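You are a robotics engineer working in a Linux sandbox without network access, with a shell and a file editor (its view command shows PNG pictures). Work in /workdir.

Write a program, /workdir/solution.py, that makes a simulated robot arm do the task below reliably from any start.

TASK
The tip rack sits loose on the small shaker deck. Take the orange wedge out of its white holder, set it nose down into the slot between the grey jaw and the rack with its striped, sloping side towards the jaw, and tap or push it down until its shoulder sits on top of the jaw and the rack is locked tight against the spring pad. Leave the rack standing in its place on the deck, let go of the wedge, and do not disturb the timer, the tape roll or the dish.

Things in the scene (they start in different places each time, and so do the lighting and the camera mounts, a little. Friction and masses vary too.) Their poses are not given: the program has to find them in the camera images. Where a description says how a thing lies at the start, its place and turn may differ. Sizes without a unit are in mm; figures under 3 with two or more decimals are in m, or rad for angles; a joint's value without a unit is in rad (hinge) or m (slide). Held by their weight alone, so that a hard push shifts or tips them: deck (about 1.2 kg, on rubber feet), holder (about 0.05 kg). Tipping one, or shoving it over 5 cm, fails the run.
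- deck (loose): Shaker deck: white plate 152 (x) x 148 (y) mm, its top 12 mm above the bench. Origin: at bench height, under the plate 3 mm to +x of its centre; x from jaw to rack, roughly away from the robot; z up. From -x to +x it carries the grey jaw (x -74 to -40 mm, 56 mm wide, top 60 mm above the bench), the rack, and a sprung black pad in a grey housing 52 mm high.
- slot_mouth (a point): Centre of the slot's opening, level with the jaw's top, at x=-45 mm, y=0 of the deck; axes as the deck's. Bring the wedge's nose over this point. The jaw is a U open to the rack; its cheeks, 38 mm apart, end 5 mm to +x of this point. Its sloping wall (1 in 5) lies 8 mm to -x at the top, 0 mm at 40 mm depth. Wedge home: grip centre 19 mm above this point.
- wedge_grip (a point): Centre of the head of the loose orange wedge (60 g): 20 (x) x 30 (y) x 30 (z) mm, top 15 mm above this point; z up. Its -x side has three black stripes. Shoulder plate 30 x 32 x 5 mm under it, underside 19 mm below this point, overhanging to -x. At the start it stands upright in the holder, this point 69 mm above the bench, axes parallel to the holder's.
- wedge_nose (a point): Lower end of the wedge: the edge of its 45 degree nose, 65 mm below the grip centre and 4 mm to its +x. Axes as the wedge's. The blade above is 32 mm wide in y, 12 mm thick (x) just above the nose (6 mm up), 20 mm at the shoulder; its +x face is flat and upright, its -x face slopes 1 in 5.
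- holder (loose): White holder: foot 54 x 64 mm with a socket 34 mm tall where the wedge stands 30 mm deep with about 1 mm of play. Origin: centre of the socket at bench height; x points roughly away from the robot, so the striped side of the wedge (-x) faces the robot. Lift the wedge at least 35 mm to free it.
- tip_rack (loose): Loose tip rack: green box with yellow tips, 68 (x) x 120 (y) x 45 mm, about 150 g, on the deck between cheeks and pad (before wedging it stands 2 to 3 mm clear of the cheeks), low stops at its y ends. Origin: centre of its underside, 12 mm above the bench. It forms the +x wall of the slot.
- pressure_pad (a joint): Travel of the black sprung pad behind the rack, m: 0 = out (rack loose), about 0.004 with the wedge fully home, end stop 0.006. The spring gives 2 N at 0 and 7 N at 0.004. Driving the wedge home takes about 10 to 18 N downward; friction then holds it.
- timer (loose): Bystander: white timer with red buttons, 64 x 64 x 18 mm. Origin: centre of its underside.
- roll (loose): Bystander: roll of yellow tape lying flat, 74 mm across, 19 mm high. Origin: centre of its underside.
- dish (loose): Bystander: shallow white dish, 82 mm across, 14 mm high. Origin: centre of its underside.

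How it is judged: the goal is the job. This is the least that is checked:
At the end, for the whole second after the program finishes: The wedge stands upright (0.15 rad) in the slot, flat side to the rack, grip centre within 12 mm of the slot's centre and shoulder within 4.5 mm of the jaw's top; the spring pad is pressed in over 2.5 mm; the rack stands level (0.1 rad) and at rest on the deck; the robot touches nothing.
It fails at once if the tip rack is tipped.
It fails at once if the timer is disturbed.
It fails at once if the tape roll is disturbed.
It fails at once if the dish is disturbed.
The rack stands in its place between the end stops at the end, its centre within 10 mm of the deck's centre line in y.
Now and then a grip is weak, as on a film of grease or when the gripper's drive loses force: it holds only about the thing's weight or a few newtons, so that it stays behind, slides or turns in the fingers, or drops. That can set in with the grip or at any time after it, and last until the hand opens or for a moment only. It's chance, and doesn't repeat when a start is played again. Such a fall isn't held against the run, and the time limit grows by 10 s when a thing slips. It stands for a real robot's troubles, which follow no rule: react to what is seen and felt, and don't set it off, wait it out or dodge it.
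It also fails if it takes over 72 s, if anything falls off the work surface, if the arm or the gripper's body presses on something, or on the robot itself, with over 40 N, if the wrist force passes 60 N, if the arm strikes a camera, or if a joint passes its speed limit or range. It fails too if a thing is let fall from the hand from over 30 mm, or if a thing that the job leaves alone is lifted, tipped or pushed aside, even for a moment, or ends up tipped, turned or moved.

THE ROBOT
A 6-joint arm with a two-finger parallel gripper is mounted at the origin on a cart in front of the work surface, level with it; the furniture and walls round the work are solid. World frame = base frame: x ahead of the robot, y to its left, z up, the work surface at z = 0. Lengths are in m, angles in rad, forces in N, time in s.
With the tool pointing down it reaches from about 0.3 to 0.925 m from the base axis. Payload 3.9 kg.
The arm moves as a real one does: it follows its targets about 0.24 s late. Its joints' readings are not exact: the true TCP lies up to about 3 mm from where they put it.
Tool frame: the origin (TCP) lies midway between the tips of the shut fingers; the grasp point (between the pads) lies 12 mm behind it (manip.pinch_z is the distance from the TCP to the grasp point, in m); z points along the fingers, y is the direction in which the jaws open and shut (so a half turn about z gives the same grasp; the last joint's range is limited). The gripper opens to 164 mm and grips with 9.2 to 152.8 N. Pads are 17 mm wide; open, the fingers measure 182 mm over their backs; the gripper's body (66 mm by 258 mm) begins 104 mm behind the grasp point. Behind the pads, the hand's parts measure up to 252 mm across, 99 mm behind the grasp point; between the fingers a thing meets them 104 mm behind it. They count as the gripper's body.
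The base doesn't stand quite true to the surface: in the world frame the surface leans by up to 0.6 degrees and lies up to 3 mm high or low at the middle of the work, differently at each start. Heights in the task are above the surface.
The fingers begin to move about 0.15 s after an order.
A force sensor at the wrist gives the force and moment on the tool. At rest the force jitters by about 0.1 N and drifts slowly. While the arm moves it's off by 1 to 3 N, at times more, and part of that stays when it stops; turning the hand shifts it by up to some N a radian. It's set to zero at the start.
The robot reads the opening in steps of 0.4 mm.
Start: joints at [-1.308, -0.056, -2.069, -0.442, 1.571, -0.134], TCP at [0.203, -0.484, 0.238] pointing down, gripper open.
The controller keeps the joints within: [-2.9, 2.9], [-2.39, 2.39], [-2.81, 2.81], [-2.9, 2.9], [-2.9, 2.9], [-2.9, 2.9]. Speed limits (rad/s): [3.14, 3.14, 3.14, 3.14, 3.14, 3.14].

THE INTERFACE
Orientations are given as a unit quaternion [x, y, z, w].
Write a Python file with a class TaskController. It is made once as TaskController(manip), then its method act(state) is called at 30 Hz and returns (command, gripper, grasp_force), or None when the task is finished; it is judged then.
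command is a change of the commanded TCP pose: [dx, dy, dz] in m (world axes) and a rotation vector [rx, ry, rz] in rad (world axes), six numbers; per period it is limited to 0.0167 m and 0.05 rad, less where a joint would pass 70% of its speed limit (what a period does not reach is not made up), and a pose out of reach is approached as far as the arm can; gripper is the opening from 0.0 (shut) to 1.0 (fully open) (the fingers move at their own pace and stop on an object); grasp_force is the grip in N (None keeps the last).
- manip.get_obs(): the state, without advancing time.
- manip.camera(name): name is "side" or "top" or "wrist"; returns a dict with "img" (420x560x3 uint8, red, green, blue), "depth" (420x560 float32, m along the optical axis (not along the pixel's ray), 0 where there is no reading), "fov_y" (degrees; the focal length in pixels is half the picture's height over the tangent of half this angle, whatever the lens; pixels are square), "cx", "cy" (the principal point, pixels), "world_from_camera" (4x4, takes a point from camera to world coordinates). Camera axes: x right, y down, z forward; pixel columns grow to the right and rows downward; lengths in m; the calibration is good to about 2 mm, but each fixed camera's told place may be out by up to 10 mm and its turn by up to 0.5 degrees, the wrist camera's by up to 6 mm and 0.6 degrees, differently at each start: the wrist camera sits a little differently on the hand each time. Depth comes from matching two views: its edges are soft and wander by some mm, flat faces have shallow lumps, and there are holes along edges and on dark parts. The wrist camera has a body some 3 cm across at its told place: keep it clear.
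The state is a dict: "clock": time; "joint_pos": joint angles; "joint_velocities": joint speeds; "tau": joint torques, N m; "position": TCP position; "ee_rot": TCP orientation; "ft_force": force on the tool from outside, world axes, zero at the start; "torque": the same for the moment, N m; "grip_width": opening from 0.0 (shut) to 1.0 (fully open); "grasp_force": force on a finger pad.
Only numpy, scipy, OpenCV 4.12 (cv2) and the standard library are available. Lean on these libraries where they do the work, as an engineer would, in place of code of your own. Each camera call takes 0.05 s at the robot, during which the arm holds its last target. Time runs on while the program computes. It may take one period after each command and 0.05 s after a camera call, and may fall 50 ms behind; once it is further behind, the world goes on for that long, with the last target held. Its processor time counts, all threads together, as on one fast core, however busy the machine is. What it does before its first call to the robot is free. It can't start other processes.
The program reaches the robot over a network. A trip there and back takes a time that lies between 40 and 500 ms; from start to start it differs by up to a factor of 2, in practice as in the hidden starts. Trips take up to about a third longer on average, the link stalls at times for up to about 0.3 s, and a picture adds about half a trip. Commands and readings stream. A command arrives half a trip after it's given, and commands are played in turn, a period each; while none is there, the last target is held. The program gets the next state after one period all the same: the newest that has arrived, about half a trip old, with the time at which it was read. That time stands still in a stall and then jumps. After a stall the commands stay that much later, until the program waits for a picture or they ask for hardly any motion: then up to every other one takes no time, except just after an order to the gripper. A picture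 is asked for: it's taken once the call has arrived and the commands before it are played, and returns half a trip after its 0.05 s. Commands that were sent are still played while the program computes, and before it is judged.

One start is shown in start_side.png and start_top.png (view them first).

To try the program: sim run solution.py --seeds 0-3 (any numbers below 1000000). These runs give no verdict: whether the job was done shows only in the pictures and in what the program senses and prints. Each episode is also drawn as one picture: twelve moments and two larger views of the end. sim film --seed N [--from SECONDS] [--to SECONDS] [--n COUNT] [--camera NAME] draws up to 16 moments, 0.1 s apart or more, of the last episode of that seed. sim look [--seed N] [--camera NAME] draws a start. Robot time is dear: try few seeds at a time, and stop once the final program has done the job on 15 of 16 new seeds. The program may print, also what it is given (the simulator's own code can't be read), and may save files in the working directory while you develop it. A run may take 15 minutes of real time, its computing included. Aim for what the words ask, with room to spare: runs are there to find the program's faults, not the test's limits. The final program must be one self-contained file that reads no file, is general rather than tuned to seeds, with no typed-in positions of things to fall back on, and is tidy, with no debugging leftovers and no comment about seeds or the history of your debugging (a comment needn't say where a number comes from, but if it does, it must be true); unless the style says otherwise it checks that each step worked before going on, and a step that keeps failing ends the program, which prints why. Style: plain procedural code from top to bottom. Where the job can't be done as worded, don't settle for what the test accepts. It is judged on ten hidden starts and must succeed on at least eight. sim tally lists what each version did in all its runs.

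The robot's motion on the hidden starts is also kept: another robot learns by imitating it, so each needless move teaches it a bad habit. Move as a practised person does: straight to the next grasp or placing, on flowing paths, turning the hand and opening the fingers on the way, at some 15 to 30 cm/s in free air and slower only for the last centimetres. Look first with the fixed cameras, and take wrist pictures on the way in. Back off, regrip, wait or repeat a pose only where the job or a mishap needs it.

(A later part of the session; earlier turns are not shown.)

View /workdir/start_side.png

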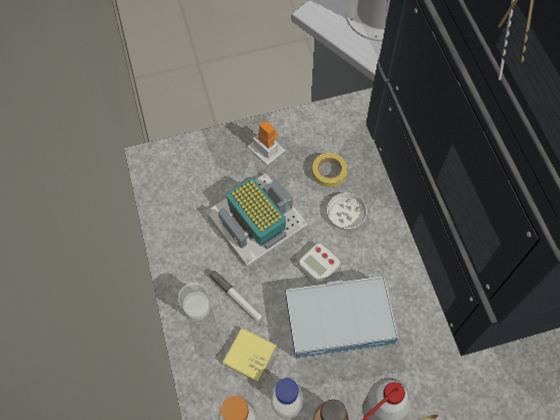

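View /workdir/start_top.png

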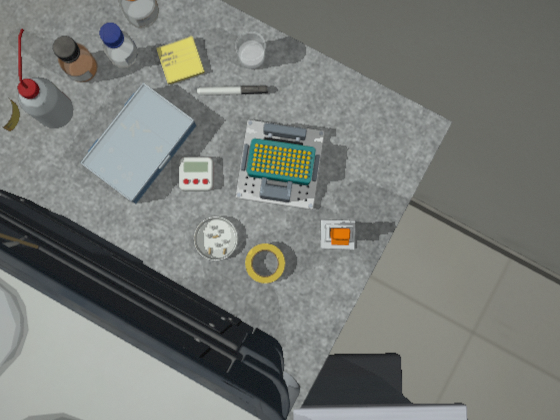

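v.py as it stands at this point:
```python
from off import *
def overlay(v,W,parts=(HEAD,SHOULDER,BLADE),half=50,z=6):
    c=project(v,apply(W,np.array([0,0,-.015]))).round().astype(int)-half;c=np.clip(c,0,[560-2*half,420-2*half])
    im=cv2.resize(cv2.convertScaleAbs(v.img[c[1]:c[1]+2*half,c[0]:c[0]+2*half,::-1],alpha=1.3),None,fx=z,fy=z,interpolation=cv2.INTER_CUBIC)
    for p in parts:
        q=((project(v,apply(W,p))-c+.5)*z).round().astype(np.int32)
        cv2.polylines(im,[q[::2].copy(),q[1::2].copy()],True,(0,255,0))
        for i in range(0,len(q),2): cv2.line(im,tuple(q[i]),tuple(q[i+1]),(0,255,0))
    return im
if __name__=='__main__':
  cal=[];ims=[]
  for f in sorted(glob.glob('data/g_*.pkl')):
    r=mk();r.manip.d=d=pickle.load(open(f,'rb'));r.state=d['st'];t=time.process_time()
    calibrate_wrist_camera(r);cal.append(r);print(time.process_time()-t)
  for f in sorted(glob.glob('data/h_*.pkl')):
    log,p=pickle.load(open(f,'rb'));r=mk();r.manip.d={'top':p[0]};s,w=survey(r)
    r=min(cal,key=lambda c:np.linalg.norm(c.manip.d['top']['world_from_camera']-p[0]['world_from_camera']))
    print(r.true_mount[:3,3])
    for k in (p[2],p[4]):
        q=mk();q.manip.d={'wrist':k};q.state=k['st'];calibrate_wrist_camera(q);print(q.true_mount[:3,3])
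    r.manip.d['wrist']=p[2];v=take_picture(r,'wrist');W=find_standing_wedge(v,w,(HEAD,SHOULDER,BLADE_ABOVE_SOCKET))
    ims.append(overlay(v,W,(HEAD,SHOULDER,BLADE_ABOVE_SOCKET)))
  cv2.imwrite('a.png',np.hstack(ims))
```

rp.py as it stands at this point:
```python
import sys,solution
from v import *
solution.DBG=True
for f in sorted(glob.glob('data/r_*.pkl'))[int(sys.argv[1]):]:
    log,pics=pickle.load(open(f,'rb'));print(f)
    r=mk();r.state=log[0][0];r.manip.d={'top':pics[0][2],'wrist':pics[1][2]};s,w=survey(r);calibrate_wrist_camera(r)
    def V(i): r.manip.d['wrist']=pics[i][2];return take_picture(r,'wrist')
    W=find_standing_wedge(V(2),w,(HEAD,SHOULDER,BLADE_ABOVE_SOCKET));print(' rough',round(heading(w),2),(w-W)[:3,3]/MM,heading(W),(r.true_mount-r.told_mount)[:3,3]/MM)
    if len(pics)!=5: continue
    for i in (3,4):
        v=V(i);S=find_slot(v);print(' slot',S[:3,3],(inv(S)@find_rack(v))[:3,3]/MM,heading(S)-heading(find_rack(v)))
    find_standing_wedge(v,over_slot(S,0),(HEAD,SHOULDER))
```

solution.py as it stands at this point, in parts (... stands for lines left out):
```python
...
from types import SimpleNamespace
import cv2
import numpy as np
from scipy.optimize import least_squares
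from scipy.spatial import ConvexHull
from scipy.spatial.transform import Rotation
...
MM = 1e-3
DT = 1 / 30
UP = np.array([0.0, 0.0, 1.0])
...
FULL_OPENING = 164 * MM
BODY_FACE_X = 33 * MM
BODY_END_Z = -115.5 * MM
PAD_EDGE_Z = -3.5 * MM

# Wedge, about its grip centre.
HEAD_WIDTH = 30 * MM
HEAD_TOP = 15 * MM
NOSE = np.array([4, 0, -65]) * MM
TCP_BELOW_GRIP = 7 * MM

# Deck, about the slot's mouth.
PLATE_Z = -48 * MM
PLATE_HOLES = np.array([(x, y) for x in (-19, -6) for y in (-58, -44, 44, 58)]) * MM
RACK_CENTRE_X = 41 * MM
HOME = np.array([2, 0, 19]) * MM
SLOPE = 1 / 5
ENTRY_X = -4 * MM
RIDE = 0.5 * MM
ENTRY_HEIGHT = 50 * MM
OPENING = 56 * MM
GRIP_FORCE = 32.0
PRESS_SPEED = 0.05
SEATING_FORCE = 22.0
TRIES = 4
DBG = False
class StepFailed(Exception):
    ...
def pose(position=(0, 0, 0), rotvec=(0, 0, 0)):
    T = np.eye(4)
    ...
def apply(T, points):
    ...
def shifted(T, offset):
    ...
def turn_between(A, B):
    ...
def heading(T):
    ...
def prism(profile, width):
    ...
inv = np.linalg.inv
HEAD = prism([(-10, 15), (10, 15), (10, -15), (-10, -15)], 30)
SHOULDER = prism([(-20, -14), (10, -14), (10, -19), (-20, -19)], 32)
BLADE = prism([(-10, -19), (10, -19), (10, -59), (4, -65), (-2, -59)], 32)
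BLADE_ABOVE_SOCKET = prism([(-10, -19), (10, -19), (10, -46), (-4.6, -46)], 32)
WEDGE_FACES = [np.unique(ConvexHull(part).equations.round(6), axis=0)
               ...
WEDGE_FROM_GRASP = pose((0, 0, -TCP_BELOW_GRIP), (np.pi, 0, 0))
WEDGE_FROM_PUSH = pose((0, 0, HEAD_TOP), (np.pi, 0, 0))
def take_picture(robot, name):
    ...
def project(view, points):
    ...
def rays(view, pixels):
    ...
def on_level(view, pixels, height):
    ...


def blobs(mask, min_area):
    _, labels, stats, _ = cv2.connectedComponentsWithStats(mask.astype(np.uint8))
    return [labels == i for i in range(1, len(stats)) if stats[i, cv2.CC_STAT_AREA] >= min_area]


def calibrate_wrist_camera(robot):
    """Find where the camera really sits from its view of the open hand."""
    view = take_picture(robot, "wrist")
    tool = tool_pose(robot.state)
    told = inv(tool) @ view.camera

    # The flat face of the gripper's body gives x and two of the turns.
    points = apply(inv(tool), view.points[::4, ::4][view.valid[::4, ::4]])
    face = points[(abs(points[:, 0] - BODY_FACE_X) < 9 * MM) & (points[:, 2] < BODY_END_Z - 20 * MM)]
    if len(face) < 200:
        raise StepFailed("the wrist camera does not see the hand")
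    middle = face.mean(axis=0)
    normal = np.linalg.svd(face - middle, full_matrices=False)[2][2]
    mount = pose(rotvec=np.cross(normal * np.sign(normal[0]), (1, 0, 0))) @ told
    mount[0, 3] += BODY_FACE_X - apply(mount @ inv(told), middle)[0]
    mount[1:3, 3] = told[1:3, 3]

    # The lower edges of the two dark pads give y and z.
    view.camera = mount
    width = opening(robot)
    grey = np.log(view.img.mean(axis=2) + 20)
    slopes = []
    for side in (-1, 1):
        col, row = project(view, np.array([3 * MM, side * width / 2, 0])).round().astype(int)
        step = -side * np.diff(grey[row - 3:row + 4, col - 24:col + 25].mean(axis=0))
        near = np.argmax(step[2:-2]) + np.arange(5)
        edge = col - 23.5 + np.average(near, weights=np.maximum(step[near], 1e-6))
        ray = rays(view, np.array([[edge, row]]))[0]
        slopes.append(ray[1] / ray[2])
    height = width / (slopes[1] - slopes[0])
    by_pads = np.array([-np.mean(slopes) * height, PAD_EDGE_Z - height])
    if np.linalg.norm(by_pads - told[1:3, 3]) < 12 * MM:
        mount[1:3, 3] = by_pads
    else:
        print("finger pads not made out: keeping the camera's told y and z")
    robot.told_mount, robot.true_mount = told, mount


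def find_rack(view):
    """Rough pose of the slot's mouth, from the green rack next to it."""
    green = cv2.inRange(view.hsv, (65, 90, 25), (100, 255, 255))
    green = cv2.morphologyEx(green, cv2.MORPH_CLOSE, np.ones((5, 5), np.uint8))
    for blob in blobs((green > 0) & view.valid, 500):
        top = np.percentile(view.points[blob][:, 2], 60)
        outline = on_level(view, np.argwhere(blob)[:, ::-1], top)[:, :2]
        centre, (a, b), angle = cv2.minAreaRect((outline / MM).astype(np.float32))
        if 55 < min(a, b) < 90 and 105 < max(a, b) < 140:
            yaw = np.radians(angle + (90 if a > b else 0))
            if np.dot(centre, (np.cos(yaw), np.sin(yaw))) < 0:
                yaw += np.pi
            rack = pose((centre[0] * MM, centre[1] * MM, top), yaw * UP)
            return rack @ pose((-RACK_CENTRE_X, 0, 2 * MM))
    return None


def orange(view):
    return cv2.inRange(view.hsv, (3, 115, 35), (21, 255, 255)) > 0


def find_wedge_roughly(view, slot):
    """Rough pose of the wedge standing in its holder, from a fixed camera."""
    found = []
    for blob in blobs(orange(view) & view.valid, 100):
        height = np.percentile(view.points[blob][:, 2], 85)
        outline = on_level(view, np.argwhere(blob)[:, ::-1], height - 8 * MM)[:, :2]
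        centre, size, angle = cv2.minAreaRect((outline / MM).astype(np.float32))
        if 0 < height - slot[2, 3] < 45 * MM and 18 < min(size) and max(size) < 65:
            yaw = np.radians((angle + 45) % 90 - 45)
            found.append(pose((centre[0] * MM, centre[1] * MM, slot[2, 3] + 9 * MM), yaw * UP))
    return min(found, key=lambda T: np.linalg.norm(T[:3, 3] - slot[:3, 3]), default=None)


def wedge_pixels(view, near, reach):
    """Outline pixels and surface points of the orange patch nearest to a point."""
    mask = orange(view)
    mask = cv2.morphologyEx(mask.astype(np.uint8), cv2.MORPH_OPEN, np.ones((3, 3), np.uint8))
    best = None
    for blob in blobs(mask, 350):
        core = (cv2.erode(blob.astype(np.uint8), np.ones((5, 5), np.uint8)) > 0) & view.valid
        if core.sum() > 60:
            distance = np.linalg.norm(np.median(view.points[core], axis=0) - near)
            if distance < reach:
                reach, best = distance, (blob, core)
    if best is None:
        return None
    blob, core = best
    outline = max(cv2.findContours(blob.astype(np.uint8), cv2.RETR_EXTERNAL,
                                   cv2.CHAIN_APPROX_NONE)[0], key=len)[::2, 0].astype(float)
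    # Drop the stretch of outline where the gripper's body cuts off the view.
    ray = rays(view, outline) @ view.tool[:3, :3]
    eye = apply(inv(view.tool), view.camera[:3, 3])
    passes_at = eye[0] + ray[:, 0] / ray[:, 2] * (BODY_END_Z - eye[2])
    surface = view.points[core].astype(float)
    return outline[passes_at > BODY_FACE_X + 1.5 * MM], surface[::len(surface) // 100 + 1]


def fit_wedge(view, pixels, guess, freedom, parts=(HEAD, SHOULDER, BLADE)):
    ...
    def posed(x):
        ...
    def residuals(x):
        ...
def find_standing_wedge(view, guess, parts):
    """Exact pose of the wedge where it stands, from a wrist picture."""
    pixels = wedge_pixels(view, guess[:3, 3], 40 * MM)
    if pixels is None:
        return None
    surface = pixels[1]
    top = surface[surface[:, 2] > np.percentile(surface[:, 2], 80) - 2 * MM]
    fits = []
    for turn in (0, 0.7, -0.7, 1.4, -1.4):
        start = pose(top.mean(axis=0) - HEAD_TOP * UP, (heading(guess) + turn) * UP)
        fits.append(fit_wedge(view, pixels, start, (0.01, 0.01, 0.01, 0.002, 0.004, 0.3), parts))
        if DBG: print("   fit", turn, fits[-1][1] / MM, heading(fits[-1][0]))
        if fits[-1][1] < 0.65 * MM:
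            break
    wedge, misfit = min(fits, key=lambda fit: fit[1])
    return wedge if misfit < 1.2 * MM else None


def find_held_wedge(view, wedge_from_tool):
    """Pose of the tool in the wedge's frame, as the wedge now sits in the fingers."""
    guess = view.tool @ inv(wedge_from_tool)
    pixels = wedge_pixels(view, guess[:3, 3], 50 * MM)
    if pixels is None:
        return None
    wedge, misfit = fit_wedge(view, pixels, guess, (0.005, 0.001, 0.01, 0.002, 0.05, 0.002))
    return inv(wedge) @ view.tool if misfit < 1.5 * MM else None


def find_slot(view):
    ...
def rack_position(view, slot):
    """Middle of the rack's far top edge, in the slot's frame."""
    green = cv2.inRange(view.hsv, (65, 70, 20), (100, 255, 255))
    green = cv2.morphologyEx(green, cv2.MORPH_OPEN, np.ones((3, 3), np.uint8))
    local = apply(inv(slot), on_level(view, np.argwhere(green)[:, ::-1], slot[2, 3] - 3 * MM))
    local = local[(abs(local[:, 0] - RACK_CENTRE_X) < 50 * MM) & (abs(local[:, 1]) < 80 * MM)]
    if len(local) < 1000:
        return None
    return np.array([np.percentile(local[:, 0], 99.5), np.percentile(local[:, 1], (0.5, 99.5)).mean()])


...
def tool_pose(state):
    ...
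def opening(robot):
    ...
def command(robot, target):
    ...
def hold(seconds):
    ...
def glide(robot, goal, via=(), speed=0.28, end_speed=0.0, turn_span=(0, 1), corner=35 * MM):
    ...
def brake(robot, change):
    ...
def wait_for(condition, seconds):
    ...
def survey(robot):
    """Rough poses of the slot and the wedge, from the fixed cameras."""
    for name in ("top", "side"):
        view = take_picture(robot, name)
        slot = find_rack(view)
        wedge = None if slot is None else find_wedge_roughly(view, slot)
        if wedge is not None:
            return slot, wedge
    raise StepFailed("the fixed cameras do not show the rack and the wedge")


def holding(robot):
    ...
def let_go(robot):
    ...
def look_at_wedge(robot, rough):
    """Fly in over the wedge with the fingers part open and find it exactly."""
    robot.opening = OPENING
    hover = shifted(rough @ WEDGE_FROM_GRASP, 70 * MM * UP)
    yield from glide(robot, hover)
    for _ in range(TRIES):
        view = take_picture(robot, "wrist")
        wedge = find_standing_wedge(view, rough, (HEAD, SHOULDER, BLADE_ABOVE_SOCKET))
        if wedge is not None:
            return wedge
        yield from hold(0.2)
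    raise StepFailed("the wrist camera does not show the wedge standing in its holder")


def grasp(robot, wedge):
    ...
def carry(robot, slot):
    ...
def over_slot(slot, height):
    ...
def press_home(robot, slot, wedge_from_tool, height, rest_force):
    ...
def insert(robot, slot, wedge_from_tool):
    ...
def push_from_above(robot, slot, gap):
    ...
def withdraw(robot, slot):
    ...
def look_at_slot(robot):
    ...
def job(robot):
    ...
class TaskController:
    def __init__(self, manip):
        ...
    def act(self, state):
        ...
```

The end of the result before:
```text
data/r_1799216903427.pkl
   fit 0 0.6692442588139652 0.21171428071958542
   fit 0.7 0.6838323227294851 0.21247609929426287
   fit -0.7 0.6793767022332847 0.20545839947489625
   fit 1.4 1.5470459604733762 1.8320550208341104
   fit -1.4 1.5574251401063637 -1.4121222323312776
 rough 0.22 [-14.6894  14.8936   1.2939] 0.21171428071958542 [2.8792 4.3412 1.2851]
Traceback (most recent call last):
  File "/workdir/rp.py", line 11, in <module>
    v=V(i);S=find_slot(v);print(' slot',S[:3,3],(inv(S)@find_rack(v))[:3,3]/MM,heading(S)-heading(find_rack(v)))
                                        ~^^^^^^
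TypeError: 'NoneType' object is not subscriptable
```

```bash
cd /workdir; python3 - <<'E'
from v import *
ims=[]
for f in sorted(glob.glob('data/r_*.pkl')):
    log,pics=pickle.load(open(f,'rb'))
    r=mk();r.state=log[0][0];r.manip.d={'top':pics[0][2],'wrist':pics[1][2]};calibrate_wrist_camera(r)
    r.manip.d['wrist']=pics[3][2];v=take_picture(r,'wrist')
    g=cv2.inRange(v.hsv,(65,90,25),(100,255,255));g2=cv2.inRange(v.hsv,(55,55,20),(105,255,255))
    print(np.percentile(v.hsv[g2>0],(5,50,95),axis=0).ravel(),find_rack(v) is None)
    ims.append(np.vstack([v.img[:260,180:400,::-1]]+[cv2.cvtColor(x[:260,180:400],cv2.COLOR_GRAY2BGR) for x in (g,g2,orange(v).astype('u1')*255)]))
cv2.imwrite('a.png',np.hstack(ims))
E
```

View /workdir/a.png

```text
[ 69.  58.  20.  81.  81. 127. 103. 102. 136.] True
[ 72.  58.  20.  87.  97.  87. 103. 136. 126.] False
[ 74.  57.  20.  87.  96. 121. 105. 132. 156.] False
[ 67.  59.  20.  84.  92. 115. 104. 131. 198.] False
[ 72.  60.  20.  86.  96. 132. 104. 126. 141.] False
[ 72.  61.  20.  86. 106. 110. 104. 135. 134.] False
[ 72.  61.  20.  87. 108. 135. 102. 136. 151.] False
[ 66.  61.  20.  87. 114. 125.  96. 140. 135.] False
[ 68.  58.  20.  85.  93. 113. 102. 116. 129.] True
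Traceback (most recent call last):
  File "<stdin>", line 5, in <module>
  File "/workdir/solution.py", line 149, in calibrate_wrist_camera
    raise StepFailed("the wrist camera does not see the hand")
solution.StepFailed: the wrist camera does not see the hand
```

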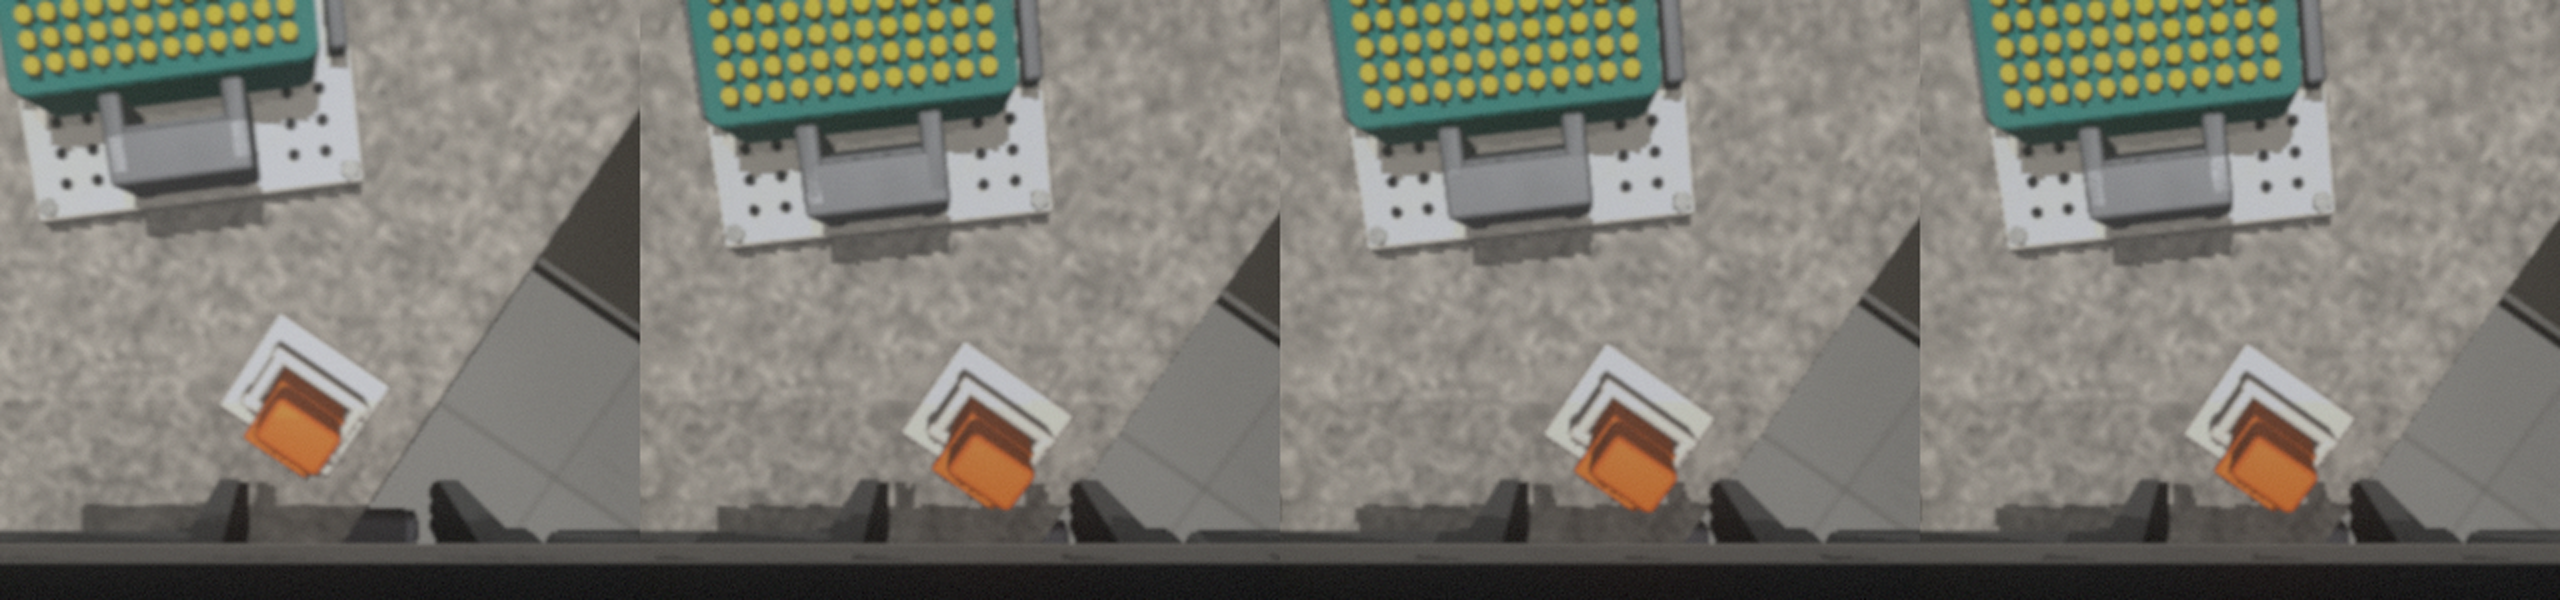

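```bash
cd /workdir; python3 - <<'E'
s=open('solution.py').read()
def rep(a,b):
    global s
    assert s.count(a)==1,a
    s=s.replace(a,b)
rep('''    green = cv2.inRange(view.hsv, (65, 90, 25), (100, 255, 255))
    green = cv2.morphologyEx(green, cv2.MORPH_CLOSE, np.ones((5, 5), np.uint8))
    for blob in blobs((green > 0) & view.valid, 500):
        top = np.percentile(view.points[blob][:, 2], 60)
''','''    for blob in blobs(green(view), 500):
        top = np.percentile(view.points[blob & view.valid][:, 2], 60)
''')
rep('''def orange(view):
    return cv2.inRange(view.hsv, (3, 115, 35), (21, 255, 255)) > 0


''','')
rep('''def calibrate_wrist''','''def green(view):
    red, grn, blue = cv2.split(cv2.blur(view.img, (3, 3)).astype(np.float32))
    return (grn > 1.2 * red + 5) & (grn > 0.88 * blue) & (blue > red)


def orange(view):
    return cv2.inRange(view.hsv, (3, 115, 35), (21, 255, 255)) > 0


def calibrate_wrist''')
rep('''    green = cv2.inRange(view.hsv, (65, 70, 20), (100, 255, 255))
    green = cv2.morphologyEx(green, cv2.MORPH_OPEN, np.ones((3, 3), np.uint8))
''','')
rep("np.argwhere(green)","np.argwhere(green(view))")
open('solution.py','w').write(s)
E
cat >> v.py <<'E'
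def load(f):
    log,pics=pickle.load(open(f,'rb'));w=[k for c,i,k in pics if c=='wrist']
    r=mk();r.state=log[0][0];r.manip.d={c:k for c,i,k in pics[::-1]};calibrate_wrist_camera(r)
    def V(i): r.manip.d['wrist']=w[i];return take_picture(r,'wrist')
    return r,V,len(w),log
E
cat > rp.py <<'E'
import sys,solution
from v import *
solution.DBG=True;ims=[]
def paint(v):
    im=v.img[...,::-1]//2;im[green(v)]=(0,255,0);im[orange(v)]=(0,0,255);return im
for f in sorted(glob.glob('data/r_*.pkl'))[int(sys.argv[1]):]:
    r,V,n,log=load(f);print(f);t=take_picture(r,'top');s=find_rack(t);w=find_wedge_roughly(t,s)
    ims.append(np.vstack([paint(t)[80:320,190:410],V(2).img[:290,180:400,::-1],paint(V(2))[:290,180:400],paint(V(1))[150:290,180:400],paint(V(3))[:290,180:400]]))
    if w is None: print('NO WEDGE');continue
    W=find_standing_wedge(V(1),w,(HEAD,SHOULDER,BLADE_ABOVE_SOCKET));print(' rough',round(heading(w),2),(w-W)[:3,3]/MM,heading(W),(r.true_mount-r.told_mount)[:3,3]/MM)
    if n!=4: continue
    for i in (2,3):
        v=V(i);S=find_slot(v);print(' slot',S[:3,3],(inv(S)@find_rack(v))[:3,3]/MM,heading(S)-heading(find_rack(v)),rack_position(v,S)/MM)
    find_standing_wedge(v,over_slot(S,0),(HEAD,SHOULDER))
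cv2.imwrite('a.png',np.hstack(ims))
E
OMP_NUM_THREADS=1 python3 rp.py 0
```

View /workdir/a.png

```text
data/r_1799216903427.pkl
   fit 0 0.6692442588139652 0.21171428071958542
   fit 0.7 0.6838323227294851 0.21247609929426287
   fit -0.7 0.6793767022332847 0.20545839947489625
   fit 1.4 1.5470459604733762 1.8320550208341104
   fit -1.4 1.5574251401063637 -1.4121222323312776
 rough 0.22 [-14.6894  14.8936  -5.8306] 0.21171428071958542 [2.8792 4.3412 1.2851]
 slot [0.6065 0.0463 0.0596] [ 0.7416  0.1538 -1.7352] -8.083411629644655e-05 [75.2806  0.0981]
 slot [0.6063 0.0461 0.0593] [ 5.1465  0.18   -1.8417] 0.0013211289140113713 [80.0781  0.0189]
   fit 0 0.5160812274242771 0.27012006574098096
data/r_1799216906632.pkl
   fit 0 0.5306540354435356 -0.46758483949534485
 rough -0.51 [-0.926   4.3115 -2.2182] -0.46758483949534485 [ 3.9314 -0.9666  2.6217]
 slot [0.6084 0.0387 0.0606] [ 1.2245  1.4832 -0.7588] 0.005065612058788693 [76.15    1.3677]
 slot [0.6081 0.0386 0.0605] [ 5.6821  1.5086 -1.1926] 0.0038523842719691004 [80.1134  1.3536]
   fit 0 0.5166118590705429 -0.2948134890563798
data/r_1799217028405.pkl
   fit 0 0.6355445851007177 0.02153217608741696
 rough -0.01 [-6.1227 -6.2435 -6.6854] 0.02153217608741696 [ 0.1407 -0.058   3.5709]
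 slot [0.602  0.0697 0.058 ] [ 0.044   0.0582 -0.5636] 0.005937862887744526 [74.9534 -0.2161]
 slot [0.6019 0.0696 0.0578] [ 4.9315 -0.4126 -0.4916] -7.046755034498253e-05 [79.8481 -0.2485]
   fit 0 0.6834395339170131 0.04759923339842161
   fit 0.7 0.7107028080226669 0.04974719899196619
   fit -0.7 0.6568850880972275 0.04756633493021967
   fit 1.4 1.9214830217042347 1.272583400690225
   fit -1.4 1.617222947393108 -1.5365468600290157
data/r_1799217031108.pkl
   fit 0 0.7634371659034488 -0.04331628853087091
   fit 0.7 0.7853303818929351 -0.042094132001085284
   fit -0.7 0.7078547238799664 -0.056526839873029824
   fit 1.4 1.301495193741574 1.522133160331149
   fit -1.4 1.526337116694361 -1.6057080040424418
 rough -0.02 [-7.619   1.3201 -7.5162] -0.056526839873029824 [-3.1775 -2.1832 -0.5205]
 slot [0.5861 0.2183 0.0576] [ 0.5062 -0.1724 -0.9161] 0.008635268902261434 [75.7607 -0.6187]
 slot [0.5861 0.2182 0.0576] [ 5.7316 -0.5334 -1.1499] -0.0036781465352935527 [80.4759 -0.48  ]
   fit 0 0.6174473722176208 -0.12410282116438896
data/r_1799217035718.pkl
Traceback (most recent call last):
  File "/workdir/rp.py", line 10, in <module>
    W=find_standing_wedge(V(1),w,(HEAD,SHOULDER,BLADE_ABOVE_SOCKET));print(' rough',round(heading(w),2),(w-W)[:3,3]/MM,heading(W),(r.true_mount-r.told_mount)[:3,3]/MM)
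                                                                                                         ~^~
TypeError: unsupported operand type(s) for -: 'float' and 'NoneType'
```

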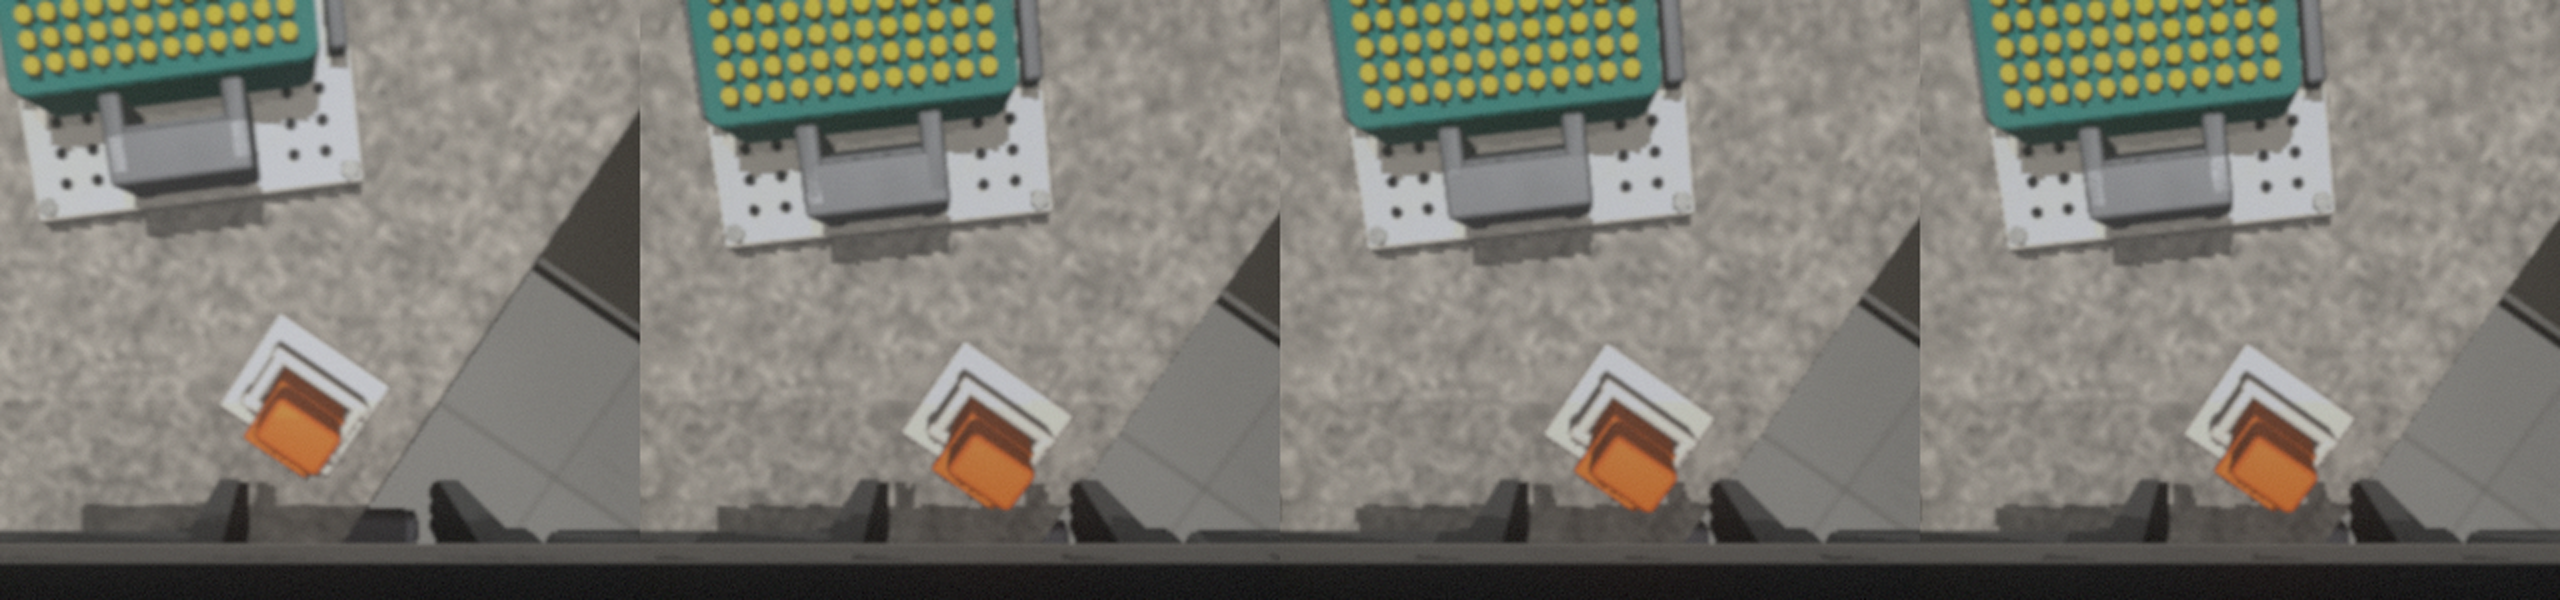

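```bash
cd /workdir; rm a.png; python3 - <<'E'
from v import *
ims=[]
def paint(v):
    im=v.img[...,::-1]//2;im[green(v)]=(0,255,0);im[orange(v)]=(0,0,255);return im
for f in sorted(glob.glob('data/r_*.pkl')):
    r,V,n,log=load(f);t=take_picture(r,'top');s=find_rack(t);print(f,s[:3,3])
    for b in blobs(orange(t)&t.valid,100): print('   ',b.sum(),np.median(t.points[b],0),round((np.percentile(t.points[b][:,2],85)-s[2,3])*1e3),np.percentile(t.hsv[b],(10,50,90),axis=0).T.ravel())
    ims.append(np.vstack([t.img[80:320,190:410,::-1],paint(t)[80:320,190:410],V(2).img[:290,180:400,::-1],paint(V(2))[:290,180:400],paint(V(1))[150:290,180:400],paint(V(3))[:290,180:400]]))
cv2.imwrite('a.png',np.hstack(ims))
E
```

View /workdir/a.png

```text
data/r_1799216903427.pkl [0.5967 0.0603 0.054 ]
    394 [0.7768 0.5417 0.071 ] 34 [ 14.  15.  15. 117. 121. 144. 110. 145. 148.]
    302 [0.4924 0.0823 0.0689] 29 [ 13.   15.   16.  199.4 244.  244.  117.1 225.  232. ]
data/r_1799216906632.pkl [0.6098 0.0403 0.058 ]
    213 [0.9014 0.4282 0.1317] 88 [ 14.  15.  15. 185. 203. 214. 102. 135. 197.]
    300 [0.4451 0.0479 0.0622] 19 [ 13.   16.   17.  208.5 244.  244.  165.  239.  242. ]
data/r_1799217028405.pkl [0.6006 0.0607 0.0496]
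    119 [0.8909 0.4246 0.1256] 86 [ 14.   15.   15.  166.6 199.  210.2  94.  109.  161.2]
    297 [0.499  0.0913 0.0595] 22 [ 13.   16.   17.  191.  225.  244.  168.4 240.  242. ]
data/r_1799217031108.pkl [0.5831 0.2179 0.049 ]
    314 [0.896  0.4257 0.1376] 93 [ 14.   15.   15.  183.  192.  211.   77.  147.5 172. ]
    244 [0.7821 0.5314 0.0758] 41 [ 12.  12.  13. 116. 119. 121. 142. 147. 150.]
    226 [0.4461 0.1689 0.0629] 25 [ 17.   20.   21.  201.5 222.  243.  178.  207.  208. ]
data/r_1799217035718.pkl [0.5359 0.2115 0.0394]
    437 [0.898  0.434  0.1256] 92 [ 14.  15.  15. 186. 194. 205.  82. 173. 175.]
    179 [0.7756 0.5353 0.0753] 50 [ 13.  13.  13. 115. 117. 119. 145. 148. 150.]
    282 [0.5422 0.0676 0.0529] 26 [ 14.   19.   21.  200.2 233.  243.  139.  210.  212. ]
data/r_1799217041148.pkl [0.6057 0.0855 0.0552]
    172 [0.9003 0.4318 0.1347] 94 [ 14.   15.   15.  180.1 205.  213.9  82.  122.  209. ]
    253 [0.5123 0.1155 0.0695] 28 [ 14.  16.  17. 210. 244. 244. 183. 236. 237.]
data/r_1799217063039.pkl [0.5453 0.0757 0.0551]
    160 [0.7839 0.5358 0.0818] 40 [ 12.  13.  13. 115. 116. 118. 125. 127. 129.]
    283 [0.4345 0.1258 0.0607] 20 [ 14.   19.   20.  209.2 240.  242.  150.  202.  203. ]
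data/r_1799217067207.pkl [0.578  0.0046 0.0614]
    235 [0.4682 0.1542 0.0686] 22 [ 11.   18.   20.  149.  180.  185.6 149.4 188.  190. ]
data/r_1799217070278.pkl [0.6105 0.0821 0.058 ]
    136 [0.9023 0.4316 0.1295] 83 [ 14.   15.   15.  185.  200.  218.   80.  101.5 175.5]
    292 [0.4837 0.0312 0.0673] 25 [ 13.   18.   20.  194.2 217.  241.  132.2 204.5 216. ]
data/r_1799217079847.pkl [0.5634 0.1658 0.0588]
    340 [0.8949 0.425  0.1449] 94 [ 14.  15.  15. 181. 191. 214.  84. 158. 176.]
    212 [0.7811 0.531  0.0839] 37 [ 12.  12.  13. 115. 117. 120. 148. 151. 153.]
```

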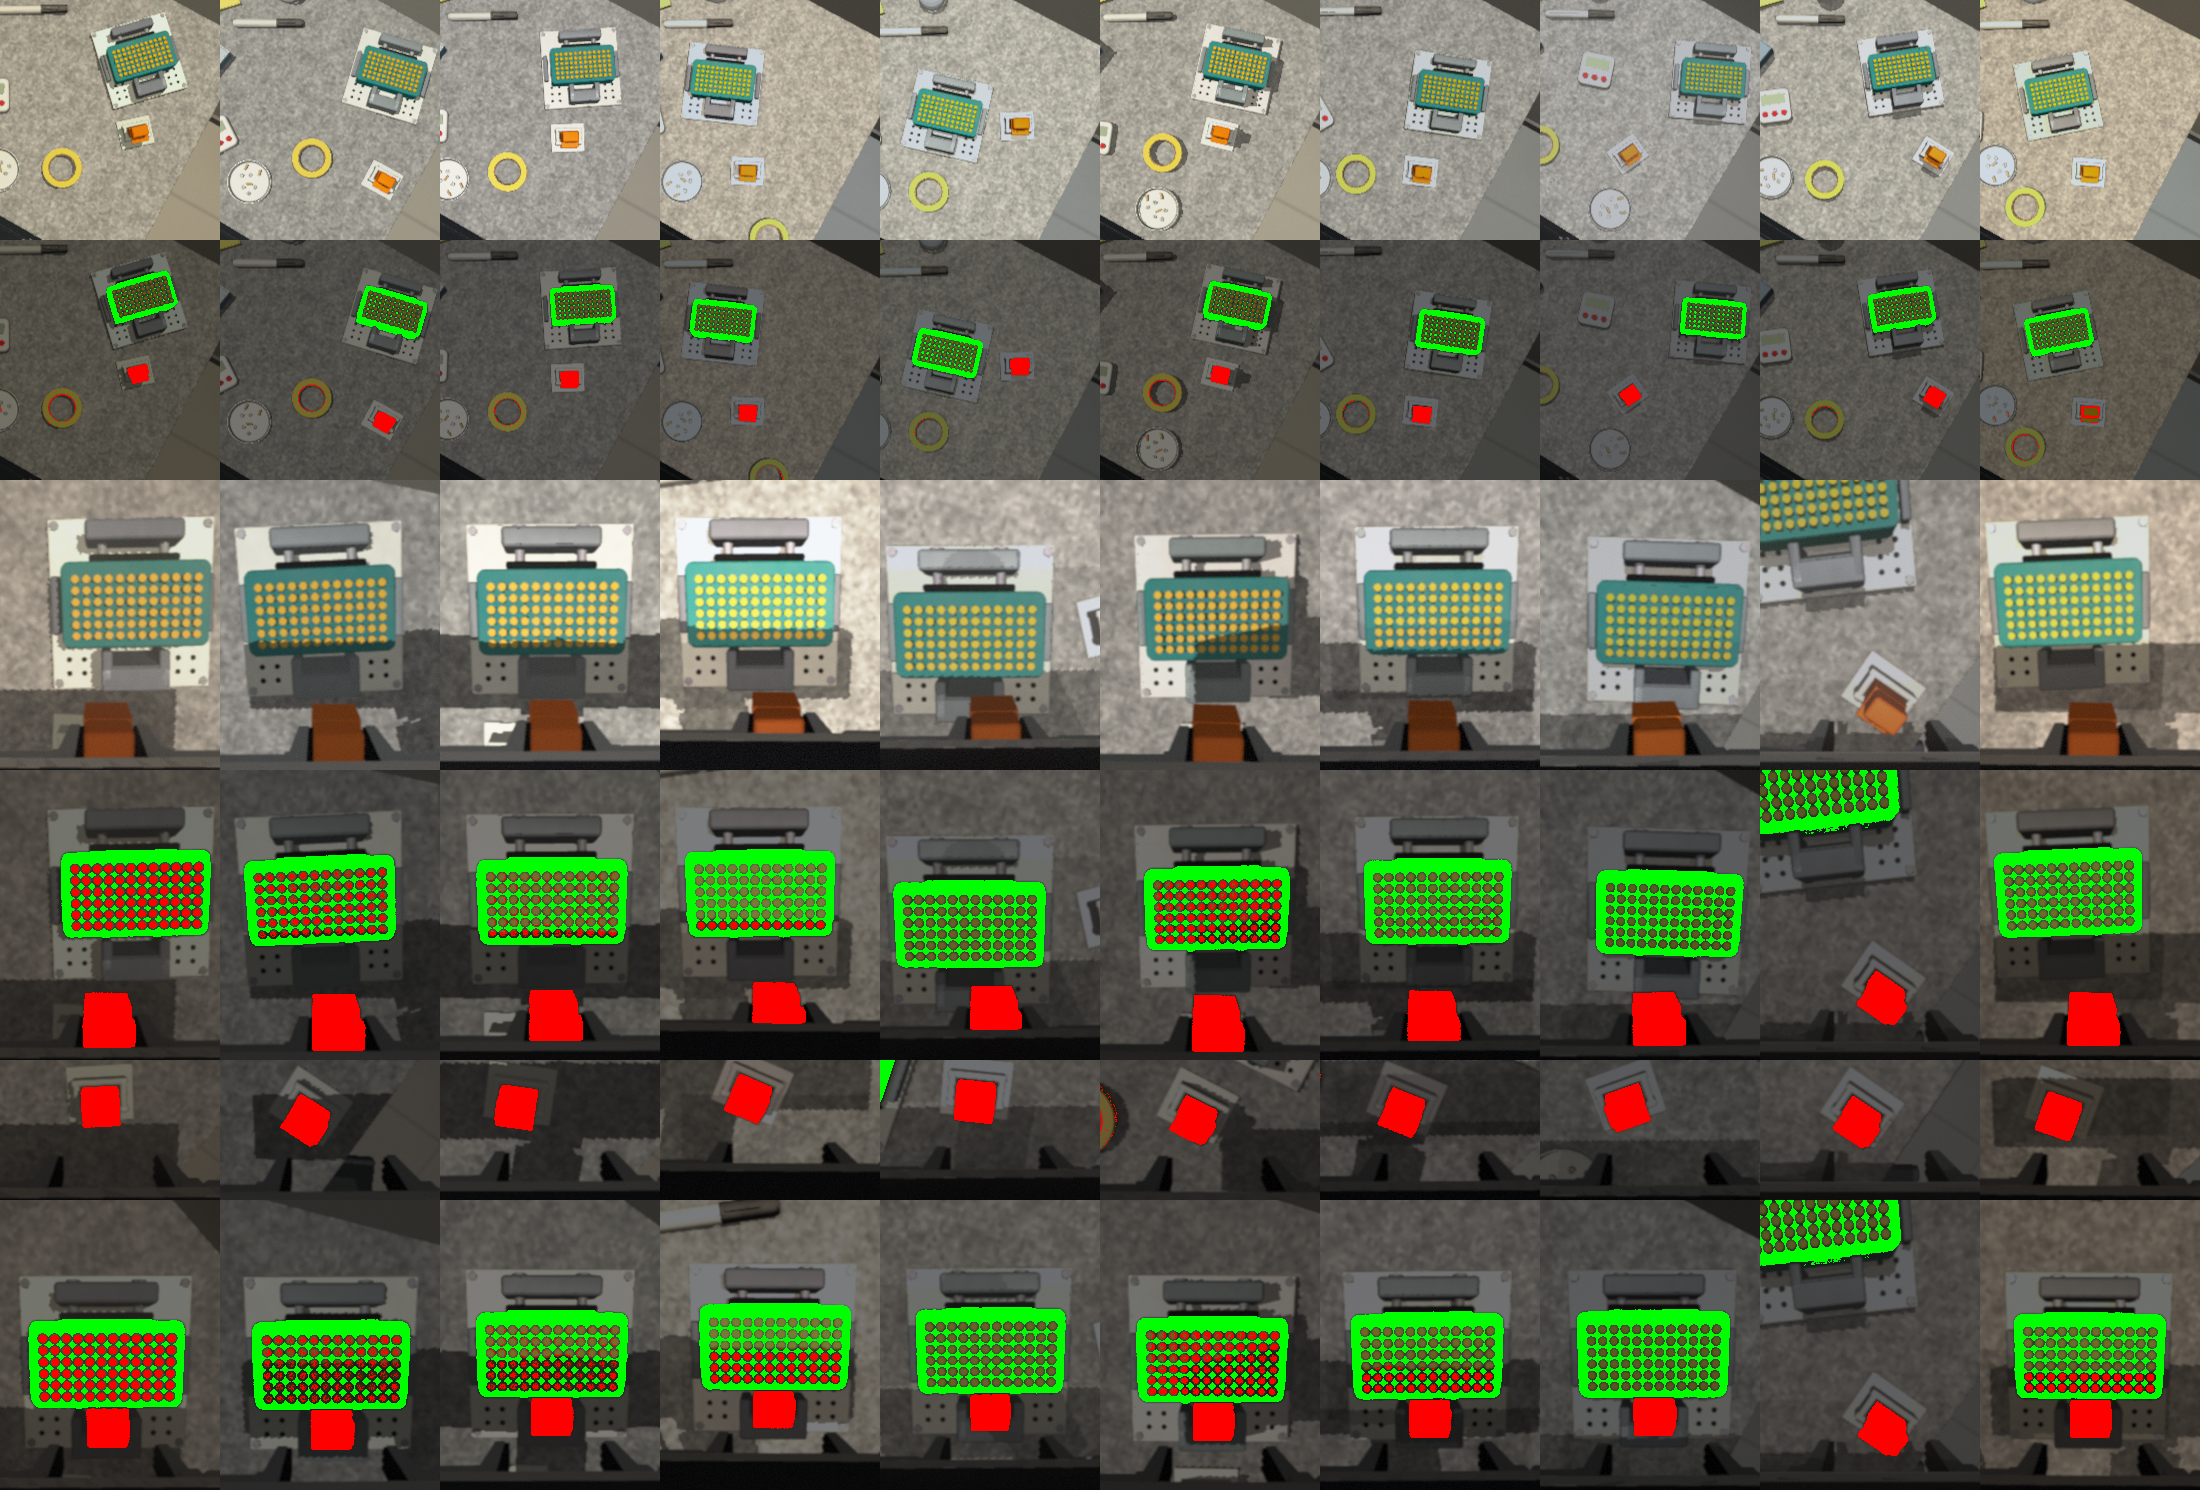

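```bash
cd /workdir; python3 - <<'E'
s=open('solution.py').read()
def rep(a,b):
    global s
    assert s.count(a)==1,a
    s=s.replace(a,b)
rep('''        top = np.percentile(view.points[blob & view.valid][:, 2], 60)
        outline = on_level(view, np.argwhere(blob)[:, ::-1], top)[:, :2]
''','''        hull = cv2.convexHull(cv2.findNonZero(blob.astype(np.uint8)))
        inside = (cv2.fillConvexPoly(np.zeros(blob.shape, np.uint8), hull, 1) > 0) & view.valid
        if inside.sum() < 500:
            continue
        top = np.median(view.points[inside][:, 2])
        outline = on_level(view, hull[:, 0], top)[:, :2]
''')
rep('''    return cv2.inRange(view.hsv, (3, 115, 35), (21, 255, 255)) > 0
''','''    """Orange pixels. Where bright light clips the red, they shade towards yellow."""
    mask = (cv2.inRange(view.hsv, (3, 115, 35), (20, 255, 255))
            | cv2.inRange(view.hsv, (3, 150, 160), (25, 255, 255)))
    return cv2.morphologyEx(mask, cv2.MORPH_OPEN, np.ones((3, 3), np.uint8)) > 0
''')
rep('''    mask = orange(view)
    mask = cv2.morphologyEx(mask.astype(np.uint8), cv2.MORPH_OPEN, np.ones((3, 3), np.uint8))
''','')
rep("blobs(mask, 350)","blobs(orange(view), 350)")
rep("        if 0 < height - slot[2, 3] < 45 * MM and 18 < min(size) and max(size) < 65:",
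"""        from_slot = np.linalg.norm(np.array(centre) * MM - slot[:2, 3])
        beside_deck = 65 * MM < from_slot < 0.35
        if beside_deck and -10 * MM < height - slot[2, 3] < 45 * MM and 18 < min(size) <= max(size) < 65:""")
rep("slot[2, 3] + 9 * MM), yaw","GRIP_HEIGHT), yaw")
rep("TCP_BELOW_GRIP =","GRIP_HEIGHT = 69 * MM\nTCP_BELOW_GRIP =")
rep("PLATE_Z =","SLOT_HEIGHT = 60 * MM\nPLATE_Z =")
rep("            return slot, wedge\n","            slot[2, 3] = SLOT_HEIGHT\n            return slot, wedge\n")
rep("guess[:3, 3], 40 * MM)","guess[:3, 3], 50 * MM)")
rep("< 0.65 * MM","< 0.85 * MM")
rep("hover = shifted(rough @ WEDGE_FROM_GRASP, 70 * MM * UP)","hover = rough @ pose((-6 * MM, 0, 72 * MM)) @ WEDGE_FROM_GRASP")
open('solution.py','w').write(s)
E
OMP_NUM_THREADS=1 python3 rp.py 0 | grep -v slot; cat solution.py tail.py > dev.py; sim run dev.py --seeds 9-16 | grep -v drawn
```

```text
data/r_1799216903427.pkl
   fit 0 0.6692442588139652 0.21171428071958542
 rough 0.22 [-14.6894  14.8936   0.2   ] 0.21171428071958542 [2.8792 4.3412 1.2851]
   fit 0 0.5160810511008714 0.27012008214491884
data/r_1799216906632.pkl
   fit 0 0.5306540405123006 -0.4675848299395722
 rough -0.51 [-0.9264  4.3127 -0.1994] -0.4675848299395722 [ 3.9314 -0.9666  2.6217]
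   fit 0 0.5166110019595486 -0.29481351674258954
data/r_1799217028405.pkl
   fit 0 0.6355445851007177 0.02153217608741696
 rough -0.01 [-6.1227 -6.2435  3.7507] 0.02153217608741696 [ 0.1407 -0.058   3.5709]
   fit 0 0.6834360822542007 0.04759914961677598
data/r_1799217031108.pkl
   fit 0 0.7634371659034488 -0.04331628853087091
 rough -0.02 [-8.2261  1.4     3.3649] -0.04331628853087091 [-3.1775 -2.1832 -0.5205]
   fit 0 0.6174483803237519 -0.124102902752746
data/r_1799217035718.pkl
   fit 0 0.622175996907696 -0.006731872492119021
 rough -0.03 [-15.1713   4.7895  -1.5266] -0.006731872492119021 [-0.9815  0.2092 -3.9223]
   fit 0 0.675663969462389 -0.24557426985832306
data/r_1799217041148.pkl
   fit 0 0.6665282803318258 -0.24408724999444564
 rough -0.04 [-0.0765  6.3489  4.3175] -0.24408724999444564 [ 5.3296 -2.0471  0.5916]
   fit 0 0.5893324805315161 -0.2387490545725433
data/r_1799217063039.pkl
   fit 0 0.6163573025136934 -0.11959903423134105
 rough -0.1 [-3.0759  1.5061  1.4339] -0.11959903423134105 [0.3886 1.4262 2.6136]
   fit 0 0.6323782770214759 -0.17765799846262972
data/r_1799217067207.pkl
   fit 0 0.7335848674278808 0.6305257577064232
 rough 0.76 [-7.7644 -4.9052 -2.725 ] 0.6305257577064232 [ 0.7311 -1.733   4.8493]
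   fit 0 0.6799886599869339 -0.07643346167943987
data/r_1799217070278.pkl
   fit 0 0.6801378532174185 -0.5329993403251743
 rough -0.54 [3.2543 9.887  2.3011] -0.5329993403251743 [ 2.1002 -3.0948  1.9981]
data/r_1799217079847.pkl
   fit 0 0.4905997999689758 -0.07209317390032043
 rough -0.04 [-8.1974 -3.2908  2.3905] -0.07209317390032043 [2.1885 0.7336 2.6167]
   fit 0 0.5476118059867419 0.16907952784277508
seed 9: ran (11.67 s)
  peaks (forces smoothed over 0.04 s; joint_speed as a share of its limit): {'wrist_N': 25.89, 'joint_speed': 0.3}
  printed:
    wedge [0.4804 0.0217 0.0668] [-0.0101 -0.0371 -0.5632]
    held [ 0.7416 -0.081  -5.8078] [0.0002 0.0148 0.0003]
    press -3.9 -0.4 [-10.8014   1.1598  22.0856] [-0.6219  0.      0.    ]
    end [ 0.2959 -0.6363 -0.0567] [ 0.0002 -0.0043  0.0182] [76.6171  2.1097] [80.9494  2.2443]
    data/r_1799217289104.pkl
seed 10: ran (11.65 s)
  peaks (forces smoothed over 0.04 s; joint_speed as a share of its limit): {'wrist_N': 27.72, 'joint_speed': 0.24}
  printed:
    wedge [0.5157 0.1541 0.0685] [-0.0019 -0.0519 -0.1072]
    held [ 0.3505 -0.1777 -5.3199] [-0.0004  0.0011 -0.0002]
    press -4.6 -1.1 [-8.4876 -3.266  22.2747] [-0.1331 -0.0072  0.    ]
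    end [ 0.2137  0.3215 -0.2459] [-0.0007 -0.0036  0.0247] [76.1929 -1.1512] [80.5308 -1.2954]
    data/r_1799217289437.pkl
seed 11: stopped at 2.98 s: the arm or the gripper's body pressed on something with over 40 N (gripper body/arm wrist3 on lc2_column_c2) (2.98 s)
  peaks (forces smoothed over 0.04 s; joint_speed as a share of its limit): {'wrist_N': 44.56, 'joint_speed': 0.31}
seed 12: ran (14.42 s, 0.12 s of it while the program computed)
  peaks (forces smoothed over 0.04 s; joint_speed as a share of its limit): {'wrist_N': 27.05, 'joint_speed': 0.26}
  printed:
    wedge [0.4794 0.0636 0.0673] [-0.0006 -0.0415 -0.0403]
    the wedge slipped from the fingers: fetching it again 5.1
    wedge [0.4787 0.0638 0.0672] [-0.0027 -0.0577 -0.0424]
    held [ 0.2513 -0.2319 -6.3108] [-0.0001 -0.0045  0.0002]
    press -3.4 0.1 [-10.8497  -5.1419  22.1042] [-0.9036 -0.0652  0.    ]
    end [-0.4927  0.6042  0.1387] [-0.0003 -0.0009  0.0022] [76.2965 -1.0001] [80.4727 -0.7399]
    data/r_1799217308646.pkl
seed 13: ran (12.21 s, 0.06 s of it while the program computed)
  peaks (forces smoothed over 0.04 s; joint_speed as a share of its limit): {'wrist_N': 24.27, 'joint_speed': 0.26}
  printed:
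    wedge [0.4952 0.0757 0.0667] [ 0.0051 -0.0447  0.2816]
    held [ 0.7293 -0.4197 -5.459 ] [-0.0004  0.0109 -0.0001]
    press -4.3 -0.6 [-9.6791  0.2332 22.1408] [-1.1128  0.      0.    ]
    end [ 0.4484 -0.7002 -0.0145] [-0.0006 -0.0003  0.0111] [75.8263  2.3661] [80.5893  2.3392]
    data/r_1799217301918.pkl
seed 14: ran (12.0 s, 0.12 s of it while the program computed)
  peaks (forces smoothed over 0.04 s; joint_speed as a share of its limit): {'wrist_N': 25.69, 'joint_speed': 0.26}
  printed:
    wedge [0.464  0.035  0.0707] [-0.0079 -0.038  -0.4743]
    held [ 1.1862 -0.0641 -4.4555] [ 0.      0.0161 -0.0001]
    press -5.5 -2.0 [-9.3392  0.4151 22.9346] [-0.7413  0.      0.    ]
    end [-0.3398 -0.051  -0.8502] [-0.0001 -0.0027  0.0168] [74.7368  0.6422] [78.9276  0.627 ]
    data/r_1799217329207.pkl
seed 15: stopped at 7.17 s: the arm or the gripper's body pressed on something with over 40 N (arm wrist1 on lc2_column_c2) (7.17 s, 0.14 s of it while the program computed)
  peaks (forces smoothed over 0.04 s; joint_speed as a share of its limit): {'wrist_N': 6.74, 'joint_speed': 0.37}
  printed:
    wedge [0.4492 0.1579 0.0649] [-0.002  -0.0732  0.5373]
seed 16: ran (11.47 s, 0.06 s of it while the program computed)
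  peaks (forces smoothed over 0.04 s; joint_speed as a share of its limit): {'wrist_N': 24.08, 'joint_speed': 0.24}
  printed:
    wedge [0.534  0.1337 0.0705] [ 0.0057 -0.0322  0.3039]
    held [ 0.9156 -0.0602 -5.5685] [0.0001 0.0186 0.0001]
    press -4.8 -1.2 [-8.9935 -0.5995 22.2983] [-1.1593  0.      0.    ]
    end [-0.2264  0.2033 -0.1093] [-0.001  -0.0047  0.0085] [75.8216 -1.0881] [80.3857 -1.0389]
    data/r_1799217338660.pkl
8 run
```

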